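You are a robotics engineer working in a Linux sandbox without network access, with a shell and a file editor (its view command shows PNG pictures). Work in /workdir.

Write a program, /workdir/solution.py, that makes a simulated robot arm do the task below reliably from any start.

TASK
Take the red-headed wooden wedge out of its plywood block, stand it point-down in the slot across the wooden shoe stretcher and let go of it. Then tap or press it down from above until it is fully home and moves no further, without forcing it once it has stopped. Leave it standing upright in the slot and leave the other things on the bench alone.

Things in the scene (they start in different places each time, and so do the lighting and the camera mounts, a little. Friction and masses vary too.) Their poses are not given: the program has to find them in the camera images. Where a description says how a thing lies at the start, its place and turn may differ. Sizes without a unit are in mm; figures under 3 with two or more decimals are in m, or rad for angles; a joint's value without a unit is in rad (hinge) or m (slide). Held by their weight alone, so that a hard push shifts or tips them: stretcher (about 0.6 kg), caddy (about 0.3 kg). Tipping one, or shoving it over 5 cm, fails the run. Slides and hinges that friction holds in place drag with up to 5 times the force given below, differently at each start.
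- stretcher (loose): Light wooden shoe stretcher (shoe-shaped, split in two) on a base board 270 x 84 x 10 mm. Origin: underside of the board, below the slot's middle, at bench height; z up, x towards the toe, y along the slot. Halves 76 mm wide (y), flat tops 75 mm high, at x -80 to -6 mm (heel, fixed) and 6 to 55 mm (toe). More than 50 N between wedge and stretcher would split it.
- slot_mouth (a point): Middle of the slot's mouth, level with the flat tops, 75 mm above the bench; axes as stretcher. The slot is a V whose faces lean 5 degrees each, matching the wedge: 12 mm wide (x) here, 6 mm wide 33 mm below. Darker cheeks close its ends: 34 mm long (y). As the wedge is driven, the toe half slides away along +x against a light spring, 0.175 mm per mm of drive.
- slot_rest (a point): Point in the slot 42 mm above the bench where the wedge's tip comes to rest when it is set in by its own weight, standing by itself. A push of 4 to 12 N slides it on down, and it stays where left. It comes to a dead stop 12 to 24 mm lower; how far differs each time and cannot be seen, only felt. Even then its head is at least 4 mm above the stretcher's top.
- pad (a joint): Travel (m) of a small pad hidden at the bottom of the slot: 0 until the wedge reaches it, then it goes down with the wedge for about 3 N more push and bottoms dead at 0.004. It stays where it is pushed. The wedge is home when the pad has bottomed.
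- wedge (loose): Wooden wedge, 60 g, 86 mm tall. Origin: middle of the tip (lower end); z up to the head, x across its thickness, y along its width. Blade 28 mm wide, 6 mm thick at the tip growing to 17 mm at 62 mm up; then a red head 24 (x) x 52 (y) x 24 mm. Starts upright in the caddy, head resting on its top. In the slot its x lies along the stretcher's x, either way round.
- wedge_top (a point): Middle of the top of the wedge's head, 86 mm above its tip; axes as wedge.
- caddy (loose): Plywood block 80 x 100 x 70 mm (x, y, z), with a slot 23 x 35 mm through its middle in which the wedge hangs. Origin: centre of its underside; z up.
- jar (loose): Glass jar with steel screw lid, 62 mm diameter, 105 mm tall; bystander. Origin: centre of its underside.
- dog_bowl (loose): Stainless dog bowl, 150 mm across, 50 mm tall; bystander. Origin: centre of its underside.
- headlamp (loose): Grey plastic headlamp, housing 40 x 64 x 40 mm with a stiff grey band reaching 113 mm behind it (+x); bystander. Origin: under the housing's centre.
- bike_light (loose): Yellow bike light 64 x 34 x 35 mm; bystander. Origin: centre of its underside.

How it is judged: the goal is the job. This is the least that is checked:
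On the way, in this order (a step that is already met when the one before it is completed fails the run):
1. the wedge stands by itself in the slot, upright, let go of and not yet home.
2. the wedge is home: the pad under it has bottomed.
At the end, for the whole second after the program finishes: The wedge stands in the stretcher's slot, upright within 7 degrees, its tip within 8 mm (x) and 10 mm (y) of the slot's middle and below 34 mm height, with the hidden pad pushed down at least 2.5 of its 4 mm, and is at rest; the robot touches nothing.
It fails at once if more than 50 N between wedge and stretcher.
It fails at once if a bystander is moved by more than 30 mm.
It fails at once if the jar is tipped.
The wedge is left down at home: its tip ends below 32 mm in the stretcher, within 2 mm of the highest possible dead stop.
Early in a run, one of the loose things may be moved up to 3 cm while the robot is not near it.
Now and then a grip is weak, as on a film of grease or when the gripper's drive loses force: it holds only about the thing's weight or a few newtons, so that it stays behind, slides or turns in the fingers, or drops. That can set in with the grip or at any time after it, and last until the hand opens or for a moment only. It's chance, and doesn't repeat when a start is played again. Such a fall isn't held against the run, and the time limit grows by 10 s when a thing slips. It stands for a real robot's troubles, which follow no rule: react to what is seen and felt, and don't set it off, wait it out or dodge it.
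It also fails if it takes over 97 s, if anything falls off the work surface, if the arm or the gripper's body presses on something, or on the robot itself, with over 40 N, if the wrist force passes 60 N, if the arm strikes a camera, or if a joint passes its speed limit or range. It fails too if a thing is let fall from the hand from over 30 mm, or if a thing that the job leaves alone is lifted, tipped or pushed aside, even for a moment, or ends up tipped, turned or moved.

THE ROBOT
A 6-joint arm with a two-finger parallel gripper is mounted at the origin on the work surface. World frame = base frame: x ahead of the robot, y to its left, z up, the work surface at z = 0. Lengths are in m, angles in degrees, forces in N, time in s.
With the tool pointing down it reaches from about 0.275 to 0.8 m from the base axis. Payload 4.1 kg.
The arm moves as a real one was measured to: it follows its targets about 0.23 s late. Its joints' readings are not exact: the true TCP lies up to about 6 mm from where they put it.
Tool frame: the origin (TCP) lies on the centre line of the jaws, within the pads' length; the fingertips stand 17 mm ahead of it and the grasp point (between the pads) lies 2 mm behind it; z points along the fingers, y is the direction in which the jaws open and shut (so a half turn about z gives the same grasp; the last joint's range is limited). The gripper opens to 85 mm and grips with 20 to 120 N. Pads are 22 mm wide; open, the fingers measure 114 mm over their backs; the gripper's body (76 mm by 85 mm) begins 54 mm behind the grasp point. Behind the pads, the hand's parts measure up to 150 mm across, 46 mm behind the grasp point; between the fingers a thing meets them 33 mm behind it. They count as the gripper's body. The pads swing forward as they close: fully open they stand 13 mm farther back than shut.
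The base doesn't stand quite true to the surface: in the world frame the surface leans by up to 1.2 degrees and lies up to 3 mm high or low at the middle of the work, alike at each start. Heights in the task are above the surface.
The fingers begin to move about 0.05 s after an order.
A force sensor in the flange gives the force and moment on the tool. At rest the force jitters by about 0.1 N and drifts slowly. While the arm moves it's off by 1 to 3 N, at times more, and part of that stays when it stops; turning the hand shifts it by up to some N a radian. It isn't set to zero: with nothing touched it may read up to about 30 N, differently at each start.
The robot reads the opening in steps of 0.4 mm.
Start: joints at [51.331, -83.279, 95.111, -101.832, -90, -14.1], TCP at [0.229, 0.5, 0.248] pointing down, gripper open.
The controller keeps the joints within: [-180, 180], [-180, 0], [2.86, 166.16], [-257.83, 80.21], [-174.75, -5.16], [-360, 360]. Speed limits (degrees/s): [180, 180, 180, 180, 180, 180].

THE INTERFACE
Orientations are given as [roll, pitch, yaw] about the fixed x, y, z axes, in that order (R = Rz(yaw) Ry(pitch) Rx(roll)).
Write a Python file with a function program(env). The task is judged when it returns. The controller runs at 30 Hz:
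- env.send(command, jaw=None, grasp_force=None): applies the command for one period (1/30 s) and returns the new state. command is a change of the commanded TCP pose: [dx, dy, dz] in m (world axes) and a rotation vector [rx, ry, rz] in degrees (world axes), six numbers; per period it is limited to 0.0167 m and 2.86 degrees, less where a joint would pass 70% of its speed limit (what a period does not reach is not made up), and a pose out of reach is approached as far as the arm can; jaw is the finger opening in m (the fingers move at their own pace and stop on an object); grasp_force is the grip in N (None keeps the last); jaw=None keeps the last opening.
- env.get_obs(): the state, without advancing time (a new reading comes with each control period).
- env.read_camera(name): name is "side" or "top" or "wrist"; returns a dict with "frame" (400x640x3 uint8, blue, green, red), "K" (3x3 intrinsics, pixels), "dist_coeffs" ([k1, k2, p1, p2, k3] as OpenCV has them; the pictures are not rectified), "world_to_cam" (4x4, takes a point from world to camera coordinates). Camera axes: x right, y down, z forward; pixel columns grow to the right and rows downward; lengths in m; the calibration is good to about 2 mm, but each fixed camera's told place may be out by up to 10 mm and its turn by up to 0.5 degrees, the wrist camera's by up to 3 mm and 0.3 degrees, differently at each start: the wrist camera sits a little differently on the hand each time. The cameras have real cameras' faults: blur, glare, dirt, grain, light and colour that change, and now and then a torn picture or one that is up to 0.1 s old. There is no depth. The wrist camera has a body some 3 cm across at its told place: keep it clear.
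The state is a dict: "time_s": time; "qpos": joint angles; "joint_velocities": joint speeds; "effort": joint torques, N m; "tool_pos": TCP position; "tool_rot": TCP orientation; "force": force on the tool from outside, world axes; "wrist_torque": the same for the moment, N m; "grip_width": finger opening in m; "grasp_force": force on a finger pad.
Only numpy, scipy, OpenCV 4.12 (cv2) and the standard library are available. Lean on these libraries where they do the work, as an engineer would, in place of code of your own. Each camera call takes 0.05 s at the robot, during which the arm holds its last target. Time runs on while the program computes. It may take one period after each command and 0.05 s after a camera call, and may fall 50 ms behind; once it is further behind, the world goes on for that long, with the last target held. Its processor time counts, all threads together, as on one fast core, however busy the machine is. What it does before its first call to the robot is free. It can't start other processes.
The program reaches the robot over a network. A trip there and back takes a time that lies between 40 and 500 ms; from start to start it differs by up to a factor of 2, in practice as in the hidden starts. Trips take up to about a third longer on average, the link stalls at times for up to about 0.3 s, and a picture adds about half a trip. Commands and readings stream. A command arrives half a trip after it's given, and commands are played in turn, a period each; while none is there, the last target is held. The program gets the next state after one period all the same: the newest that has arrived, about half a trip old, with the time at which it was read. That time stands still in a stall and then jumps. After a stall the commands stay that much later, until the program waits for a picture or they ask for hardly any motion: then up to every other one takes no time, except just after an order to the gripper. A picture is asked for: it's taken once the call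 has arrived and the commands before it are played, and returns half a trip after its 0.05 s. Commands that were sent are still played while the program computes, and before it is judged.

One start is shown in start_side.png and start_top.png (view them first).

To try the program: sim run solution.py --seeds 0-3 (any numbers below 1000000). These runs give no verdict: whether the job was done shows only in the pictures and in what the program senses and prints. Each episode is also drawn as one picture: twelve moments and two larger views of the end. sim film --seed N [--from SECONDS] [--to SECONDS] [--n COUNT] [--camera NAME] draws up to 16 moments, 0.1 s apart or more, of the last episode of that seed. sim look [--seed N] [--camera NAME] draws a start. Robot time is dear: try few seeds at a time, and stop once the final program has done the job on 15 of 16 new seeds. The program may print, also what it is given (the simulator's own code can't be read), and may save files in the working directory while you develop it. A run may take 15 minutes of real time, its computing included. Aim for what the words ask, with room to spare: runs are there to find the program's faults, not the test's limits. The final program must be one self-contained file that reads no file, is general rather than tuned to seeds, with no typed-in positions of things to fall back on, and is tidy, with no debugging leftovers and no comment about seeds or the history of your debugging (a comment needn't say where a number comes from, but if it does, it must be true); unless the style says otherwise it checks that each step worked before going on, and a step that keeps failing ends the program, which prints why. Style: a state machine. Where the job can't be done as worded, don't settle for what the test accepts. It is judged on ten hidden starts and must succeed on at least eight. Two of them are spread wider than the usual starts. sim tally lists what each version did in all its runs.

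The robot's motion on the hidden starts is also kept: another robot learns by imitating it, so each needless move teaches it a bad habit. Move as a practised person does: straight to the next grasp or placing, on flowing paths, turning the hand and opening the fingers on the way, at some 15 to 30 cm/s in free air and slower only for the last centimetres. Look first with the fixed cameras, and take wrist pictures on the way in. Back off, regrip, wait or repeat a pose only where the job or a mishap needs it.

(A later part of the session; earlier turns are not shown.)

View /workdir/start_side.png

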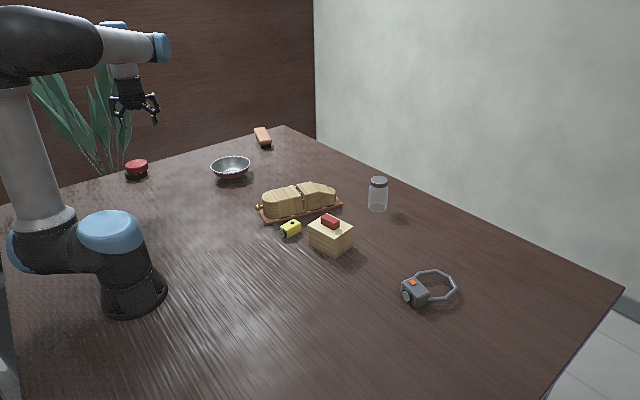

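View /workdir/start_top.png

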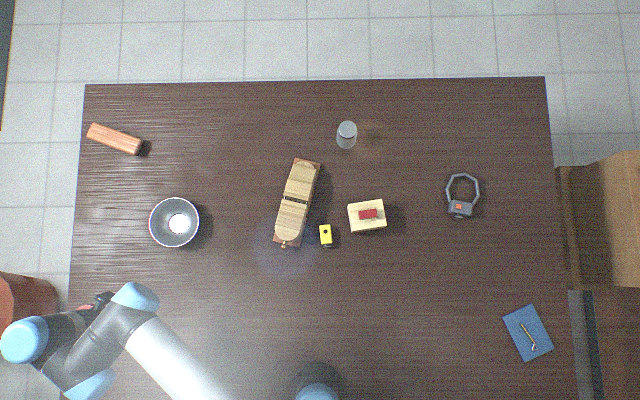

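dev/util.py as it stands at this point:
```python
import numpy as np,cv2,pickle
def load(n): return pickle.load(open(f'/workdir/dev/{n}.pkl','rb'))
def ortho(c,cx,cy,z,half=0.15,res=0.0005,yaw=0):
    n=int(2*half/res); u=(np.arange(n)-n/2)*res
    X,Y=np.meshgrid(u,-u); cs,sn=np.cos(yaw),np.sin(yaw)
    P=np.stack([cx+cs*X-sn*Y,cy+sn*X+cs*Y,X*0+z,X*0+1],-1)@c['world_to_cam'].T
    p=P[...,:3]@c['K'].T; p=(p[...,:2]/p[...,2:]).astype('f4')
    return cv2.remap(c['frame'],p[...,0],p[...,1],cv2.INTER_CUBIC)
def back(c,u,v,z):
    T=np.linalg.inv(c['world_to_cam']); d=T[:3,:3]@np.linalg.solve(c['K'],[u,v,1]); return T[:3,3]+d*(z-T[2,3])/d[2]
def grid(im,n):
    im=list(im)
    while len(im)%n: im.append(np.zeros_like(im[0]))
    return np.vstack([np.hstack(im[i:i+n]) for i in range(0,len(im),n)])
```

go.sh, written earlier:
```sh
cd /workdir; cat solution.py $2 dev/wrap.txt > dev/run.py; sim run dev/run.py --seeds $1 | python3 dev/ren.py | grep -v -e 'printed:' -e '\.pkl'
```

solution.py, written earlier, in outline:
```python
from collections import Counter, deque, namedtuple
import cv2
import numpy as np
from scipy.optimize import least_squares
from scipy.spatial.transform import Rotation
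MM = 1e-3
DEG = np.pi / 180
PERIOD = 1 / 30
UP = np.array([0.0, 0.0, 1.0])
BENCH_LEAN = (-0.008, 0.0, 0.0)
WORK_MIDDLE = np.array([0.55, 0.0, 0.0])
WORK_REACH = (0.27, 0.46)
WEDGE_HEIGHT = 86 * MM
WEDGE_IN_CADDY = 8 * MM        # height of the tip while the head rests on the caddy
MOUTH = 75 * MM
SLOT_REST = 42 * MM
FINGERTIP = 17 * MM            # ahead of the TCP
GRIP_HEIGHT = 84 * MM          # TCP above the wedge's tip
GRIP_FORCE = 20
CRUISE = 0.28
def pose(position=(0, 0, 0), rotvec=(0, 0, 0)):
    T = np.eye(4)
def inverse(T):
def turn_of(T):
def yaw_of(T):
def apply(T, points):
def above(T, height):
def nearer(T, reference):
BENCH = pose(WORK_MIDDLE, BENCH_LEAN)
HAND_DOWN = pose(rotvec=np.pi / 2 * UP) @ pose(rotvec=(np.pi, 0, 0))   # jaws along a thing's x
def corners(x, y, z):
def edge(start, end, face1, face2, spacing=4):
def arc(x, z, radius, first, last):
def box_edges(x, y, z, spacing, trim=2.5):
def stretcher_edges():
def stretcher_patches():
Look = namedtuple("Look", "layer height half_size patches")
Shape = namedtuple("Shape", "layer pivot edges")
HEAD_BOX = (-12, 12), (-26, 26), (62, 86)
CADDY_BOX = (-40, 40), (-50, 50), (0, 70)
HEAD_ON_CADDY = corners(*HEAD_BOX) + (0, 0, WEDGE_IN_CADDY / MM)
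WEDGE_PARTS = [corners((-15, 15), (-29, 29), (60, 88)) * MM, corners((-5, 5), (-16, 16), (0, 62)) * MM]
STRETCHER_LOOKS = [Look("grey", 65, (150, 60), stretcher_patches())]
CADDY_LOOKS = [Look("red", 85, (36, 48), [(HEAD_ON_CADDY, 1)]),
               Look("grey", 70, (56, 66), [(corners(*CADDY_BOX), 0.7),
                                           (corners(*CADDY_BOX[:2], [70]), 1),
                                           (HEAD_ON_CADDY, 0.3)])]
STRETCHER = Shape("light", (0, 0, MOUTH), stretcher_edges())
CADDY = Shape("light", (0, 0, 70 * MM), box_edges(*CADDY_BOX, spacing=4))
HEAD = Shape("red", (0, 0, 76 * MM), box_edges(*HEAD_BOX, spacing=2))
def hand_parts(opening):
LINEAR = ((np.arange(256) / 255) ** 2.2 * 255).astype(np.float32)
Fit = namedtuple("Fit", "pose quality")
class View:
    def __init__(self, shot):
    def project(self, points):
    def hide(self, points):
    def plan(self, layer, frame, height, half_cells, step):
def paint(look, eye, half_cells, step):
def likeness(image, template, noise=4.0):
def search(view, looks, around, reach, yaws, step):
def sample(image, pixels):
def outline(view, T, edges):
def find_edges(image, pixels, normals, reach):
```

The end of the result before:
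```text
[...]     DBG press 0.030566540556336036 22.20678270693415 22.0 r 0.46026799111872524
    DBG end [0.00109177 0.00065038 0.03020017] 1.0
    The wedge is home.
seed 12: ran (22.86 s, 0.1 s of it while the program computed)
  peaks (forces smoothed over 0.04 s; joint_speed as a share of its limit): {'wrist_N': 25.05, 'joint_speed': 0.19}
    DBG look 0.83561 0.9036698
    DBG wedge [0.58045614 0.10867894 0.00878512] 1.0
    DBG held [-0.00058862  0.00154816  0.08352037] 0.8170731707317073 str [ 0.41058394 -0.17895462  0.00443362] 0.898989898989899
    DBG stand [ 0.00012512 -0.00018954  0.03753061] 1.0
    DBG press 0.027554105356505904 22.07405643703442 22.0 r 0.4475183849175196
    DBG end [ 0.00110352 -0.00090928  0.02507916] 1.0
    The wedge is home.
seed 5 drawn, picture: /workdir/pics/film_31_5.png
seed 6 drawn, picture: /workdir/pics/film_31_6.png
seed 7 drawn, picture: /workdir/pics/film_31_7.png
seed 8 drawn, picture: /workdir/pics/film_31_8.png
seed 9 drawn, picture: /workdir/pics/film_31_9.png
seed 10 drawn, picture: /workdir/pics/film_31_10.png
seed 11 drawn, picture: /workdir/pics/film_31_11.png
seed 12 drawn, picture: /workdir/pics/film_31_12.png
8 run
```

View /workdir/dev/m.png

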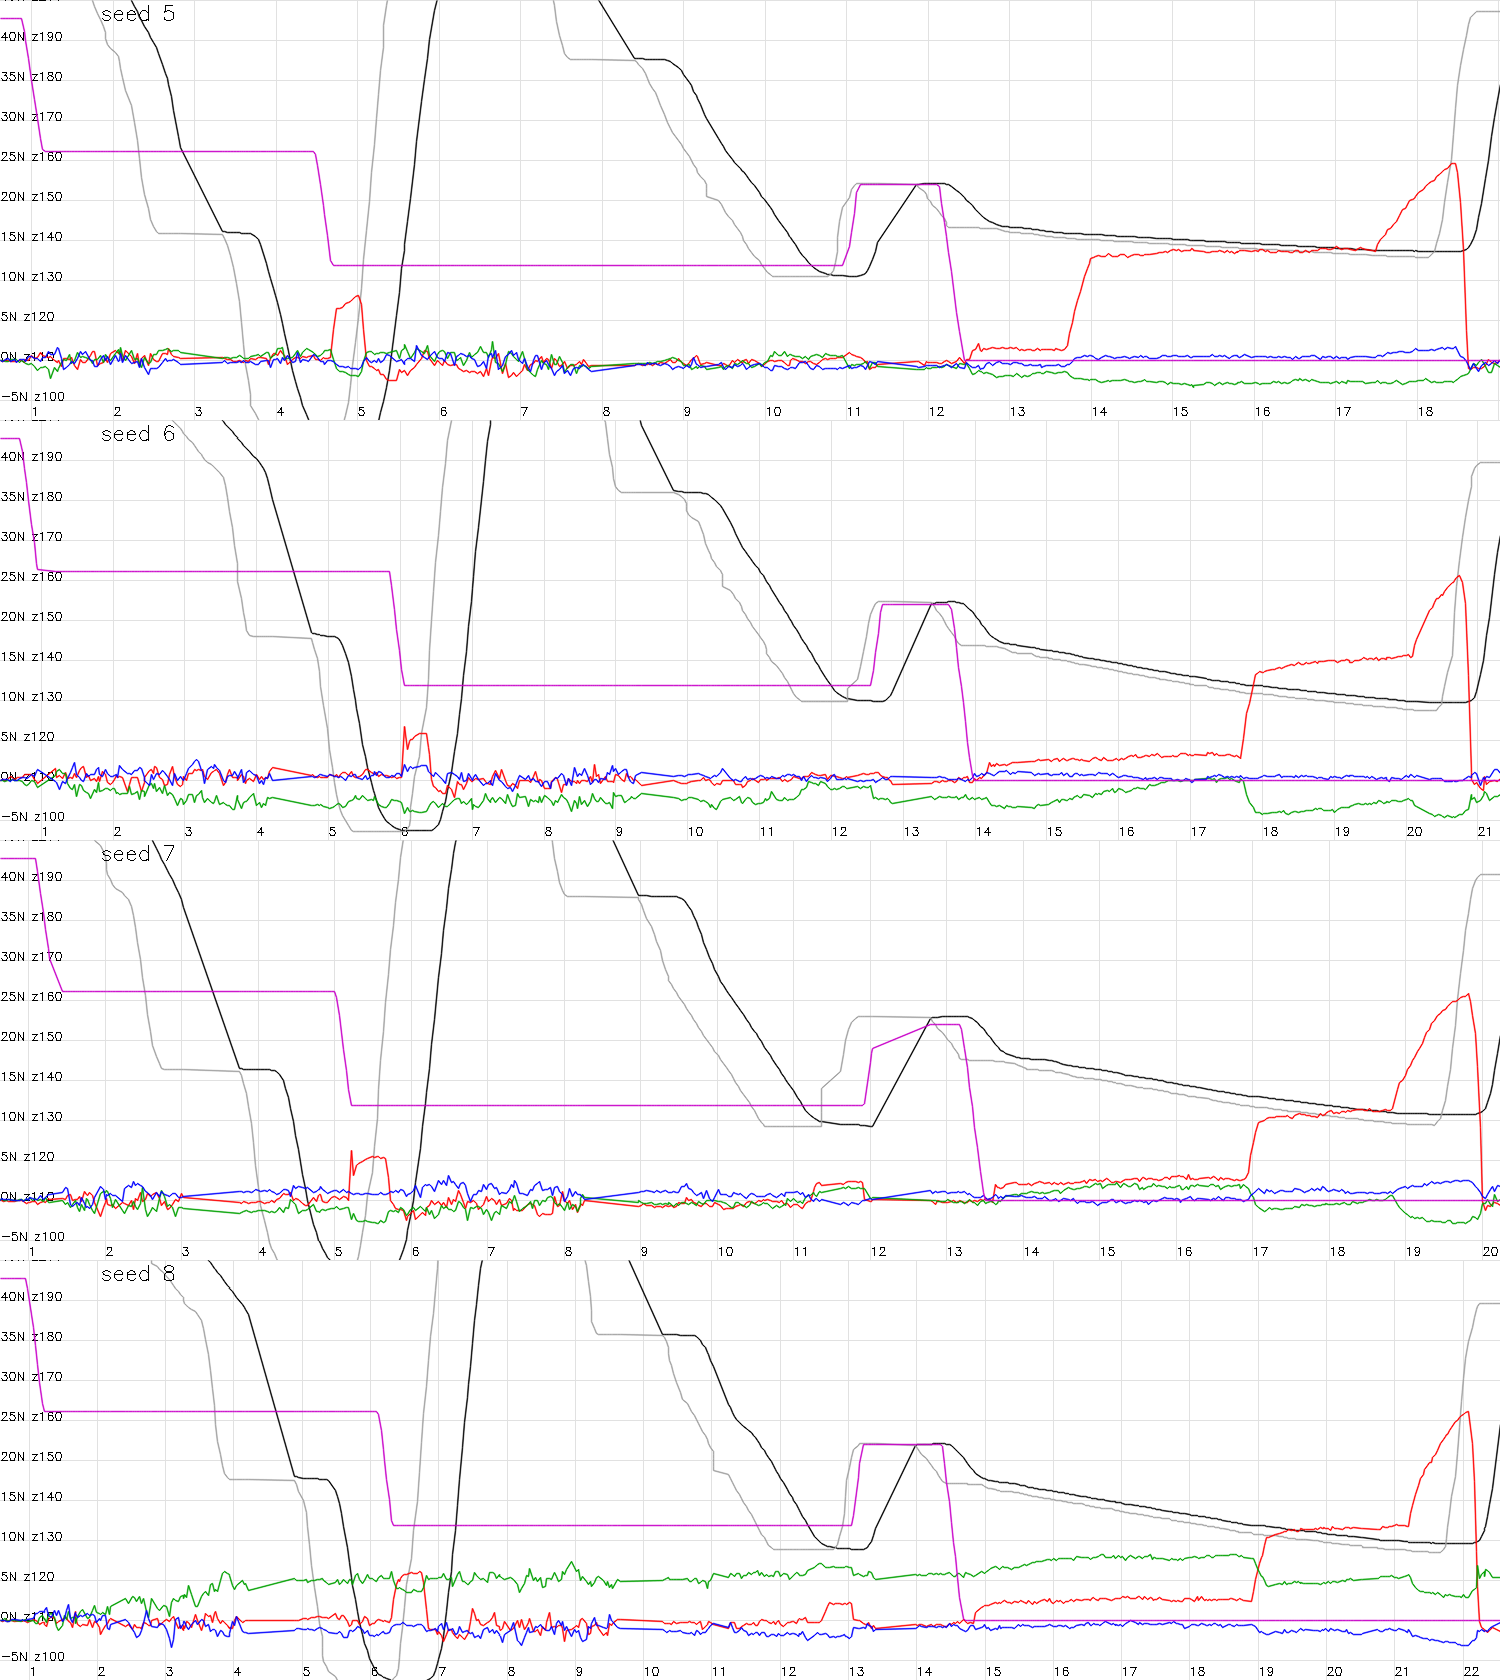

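```bash
cd /workdir/dev; cat > t4.py <<'E'
import sys;sys.path.insert(0,'/workdir')
from util import *
from solution import *
np.set_printoptions(suppress=True,precision=2,linewidth=170)
def tool(o): return pose(o['tool_pos'],Rotation.from_euler('xyz',o['tool_rot'],degrees=True).as_rotvec())
ims=[];A=[];B=[]
seeds=list(range(2,13))
for n,s in enumerate(seeds):
    log,p=load(f'r{s}');V=[View(c) for c in p];T=[tool(c['obs']) for c in p]
    def hide(i):
        for part in hand_parts(p[i]['obs']['grip_width']):V[i].hide(apply(T[i],part))
    hide(1);w=locate_wedge(V[1],at_height(T[1]@inverse(GRIP),0))
    cf=fit_edges(V[1],CADDY,above(w.pose,-.008),(5,5,4,5,5,5))
    h=locate_held(V[2],T[2]@inverse(GRIP)); h2=fit_edges(V[2],HEAD,h.pose,(3,4,3,10,.1,.5))
    im=cv2.resize(p[2]['frame'][190:300,305:385],None,fx=4,fy=4,interpolation=cv2.INTER_CUBIC)
    pts,px,nn=outline(V[2],h.pose,HEAD.edges);q,ok=find_edges(V[2].layers['red'],px,nn,2)
    for a,b in zip(px,q):
        cv2.circle(im,tuple(int(k) for k in (a-(305,190))*4+2),1,(255,255,255),-1);cv2.circle(im,tuple(int(k) for k in (b-(305,190))*4+2),1,(0,255,0),-1)
    ims.append(im)
    for part in WEDGE_PARTS:V[2].hide(apply(h.pose,part))
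    hide(2);st=locate_stretcher(V[2],at_height(T[2]@inverse(GRIP),0)); sf=fit_edges(V[2],STRETCHER,st.pose,(5,5,4,5,5,5))
    f=np.array([o['force'][2] for *_,o in log]);i0=p[3]['i'];i=i0+np.argmax(f[i0:]);
    # stiffness: lowest command vs. measured at peak force
    k=(f[i]-f[i0])/(log[i][2]['tool_pos'][2]-min(c[2] for c,*_ in log[i0:]))
    r=np.hypot(*log[i][0][:2])
    tl=lambda T:Rotation.from_matrix(T[:3,:3]).apply(UP)[:2]/DEG
    print(s,'k %.1f model %.1f r %.2f'%(k/1e3,arm_stiffness(T[3])/1e3,r),'caddy n',tl(cf.pose),'str n',tl(sf.pose),'held tilt %.1f q %.2f %.2f'%(turn_of(inverse(h.pose)@h2.pose)[0]/DEG,h.quality,h2.quality))
    for P,z,e in ((w.pose,.008,1),(st.pose,0,0)):
        A.append([P[0,3]-.55,P[1,3],e]+[float(j==n) for j in range(len(seeds))]);B.append(P[2,3]-z)
x=np.linalg.lstsq(np.array(A),B,rcond=None)[0];print(x[:2]/DEG,x[2:]*1e3,x[3:].mean()*1e3,np.std(np.array(A)@x-B)*1e3)
cv2.imwrite('m.png',grid(ims,6))
E
python3 t4.py
```

View /workdir/dev/m.png

```text
2 k 10.1 model 9.5 r 0.64 caddy n [0.18 1.69] str n [-0.37 -0.2 ] held tilt -2.0 q 0.88 0.88
3 k 10.9 model 10.0 r 0.62 caddy n [-0.58  1.4 ] str n [0.32 0.92] held tilt -3.4 q 0.72 0.82
4 k 11.0 model 10.5 r 0.60 caddy n [1.07 0.86] str n [-0.46 -0.57] held tilt -2.0 q 0.74 0.73
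5 k 16.3 model 19.9 r 0.39 caddy n [-0.66  1.7 ] str n [0.27 0.12] held tilt -0.2 q 0.56 0.62
6 k 12.6 model 12.6 r 0.53 caddy n [1.94 0.96] str n [-0.09  0.86] held tilt -2.5 q 0.83 0.83
7 k 9.9 model 9.9 r 0.62 caddy n [-0.2   1.15] str n [-0.13  0.66] held tilt -1.2 q 0.76 0.80
8 k 12.0 model 12.0 r 0.55 caddy n [0.45 1.86] str n [ 0.29 -1.12] held tilt -2.1 q 0.89 0.89
9 k 12.7 model 12.8 r 0.53 caddy n [-0.89 -1.62] str n [ 0.91 -1.02] held tilt -1.2 q 0.79 0.79
10 k 11.4 model 10.9 r 0.58 caddy n [-0.17  1.21] str n [0.45 0.85] held tilt -0.4 q 0.74 0.72
11 k 14.5 model 15.6 r 0.46 caddy n [0.92 1.05] str n [-0.94 -0.94] held tilt -1.8 q 0.89 0.94
12 k 15.3 model 16.4 r 0.45 caddy n [-1.2   1.65] str n [0.95 1.48] held tilt -2.8 q 0.82 0.83
[-0.36 -0.44] [ 0.22  1.02  2.13 -0.18 -0.56  3.08  1.21  2.16  1.67  1.41  1.03  1.8 ] 1.3430066717438878 0.39438884679140207
```

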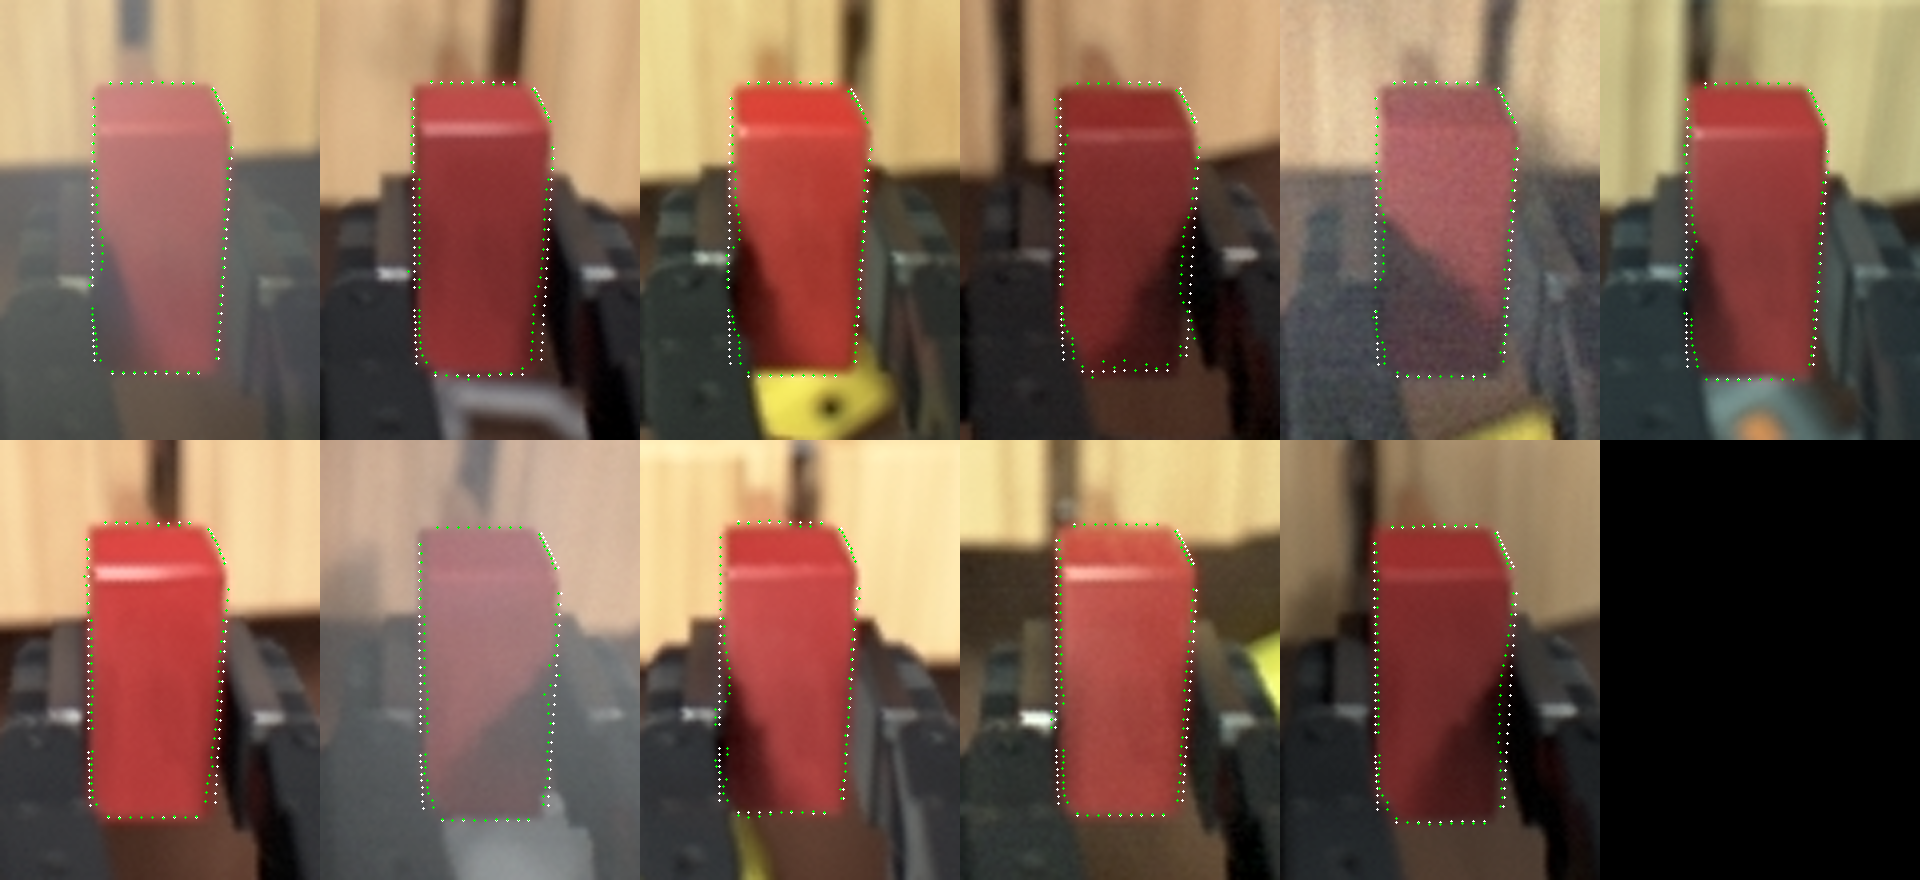

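```bash
cd /workdir; cat > dev/drop.txt <<'E'


_send = Arm.send
_st = {'n': None, 'done': False}
_carry = Job.carry
def carry(self):
    if _st['n'] is None:
        _st['n'] = 0
        d = np.linalg.norm(self.caddy[:2, 3] - self.stretcher[:2, 3])
        _st['at'] = int(24 + np.random.default_rng().uniform(0.1, 1) * (d / 0.28 * 30 + 12)); print('drop at', _st['at'])
    return _carry(self)
Job.carry = carry
def send(self, target, jaw=None):
    if _st['n'] is not None:
        _st['n'] += 1
        if _st['n'] == _st['at']: jaw = 0.03
        if _st['n'] == _st['at'] + 5: jaw = 0
    _send(self, target, jaw)
Arm.send = send
E
cat dev/drop.txt - > dev/drop0.txt <<'E'
def fw(self):
    arm=self.arm
    arm.move(Leg(at_height(arm.tool @ pose((-0.05,0,0)), 0.24)), jaw=0.085)
    arm.picture("wrist"), arm.picture("top")
Job.find_wedge = fw
E
bash dev/go.sh 20-27 dev/drop0.txt | grep -v -e DBG -e drawn; cd dev; python3 - <<'E'
from util import *
cv2.imwrite('m.png',grid([load(f'r{s}')[1][-2]['frame'] for s in range(20,28)],3))
E
```

View /workdir/dev/m.png

```text
seed 20: ran (8.41 s, 0.06 s of it while the program computed)
  peaks (forces smoothed over 0.04 s; joint_speed as a share of its limit): {'wrist_N': 4.56, 'joint_speed': 0.29}
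    drop at 83
    5.4 s: the wedge slipped out of the fingers
seed 21: ran (12.4 s, 0.1 s of it while the program computed)
  peaks (forces smoothed over 0.04 s; joint_speed as a share of its limit): {'wrist_N': 5.18, 'joint_speed': 0.22}
    drop at 54
    8.6 s: the wedge slipped out of the fingers
seed 22: ran (11.53 s, 0.24 s of it while the program computed)
  peaks (forces smoothed over 0.04 s; joint_speed as a share of its limit): {'wrist_N': 4.13, 'joint_speed': 0.26}
    drop at 48
    8.2 s: the wedge slipped out of the fingers
seed 23: ran (11.36 s, 0.16 s of it while the program computed)
  peaks (forces smoothed over 0.04 s; joint_speed as a share of its limit): {'wrist_N': 5.22, 'joint_speed': 0.24}
    drop at 31
    7.6 s: the wedge slipped out of the fingers
seed 24: ran (10.77 s, 0.19 s of it while the program computed)
  peaks (forces smoothed over 0.04 s; joint_speed as a share of its limit): {'wrist_N': 5.56, 'joint_speed': 0.36}
    drop at 36
    7.2 s: the wedge slipped out of the fingers
seed 25: ran (12.17 s, 0.18 s of it while the program computed)
  peaks (forces smoothed over 0.04 s; joint_speed as a share of its limit): {'wrist_N': 8.06, 'joint_speed': 0.31}
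    drop at 62
    9.0 s: the wedge slipped out of the fingers
seed 26: ran (11.56 s, 0.22 s of it while the program computed)
  peaks (forces smoothed over 0.04 s; joint_speed as a share of its limit): {'wrist_N': 4.69, 'joint_speed': 0.19}
    drop at 42
    8.0 s: the wedge slipped out of the fingers
seed 27: ran (10.47 s, 0.22 s of it while the program computed)
  peaks (forces smoothed over 0.04 s; joint_speed as a share of its limit): {'wrist_N': 9.21, 'joint_speed': 0.28}
    drop at 30
    6.9 s: the wedge slipped out of the fingers
8 run
```

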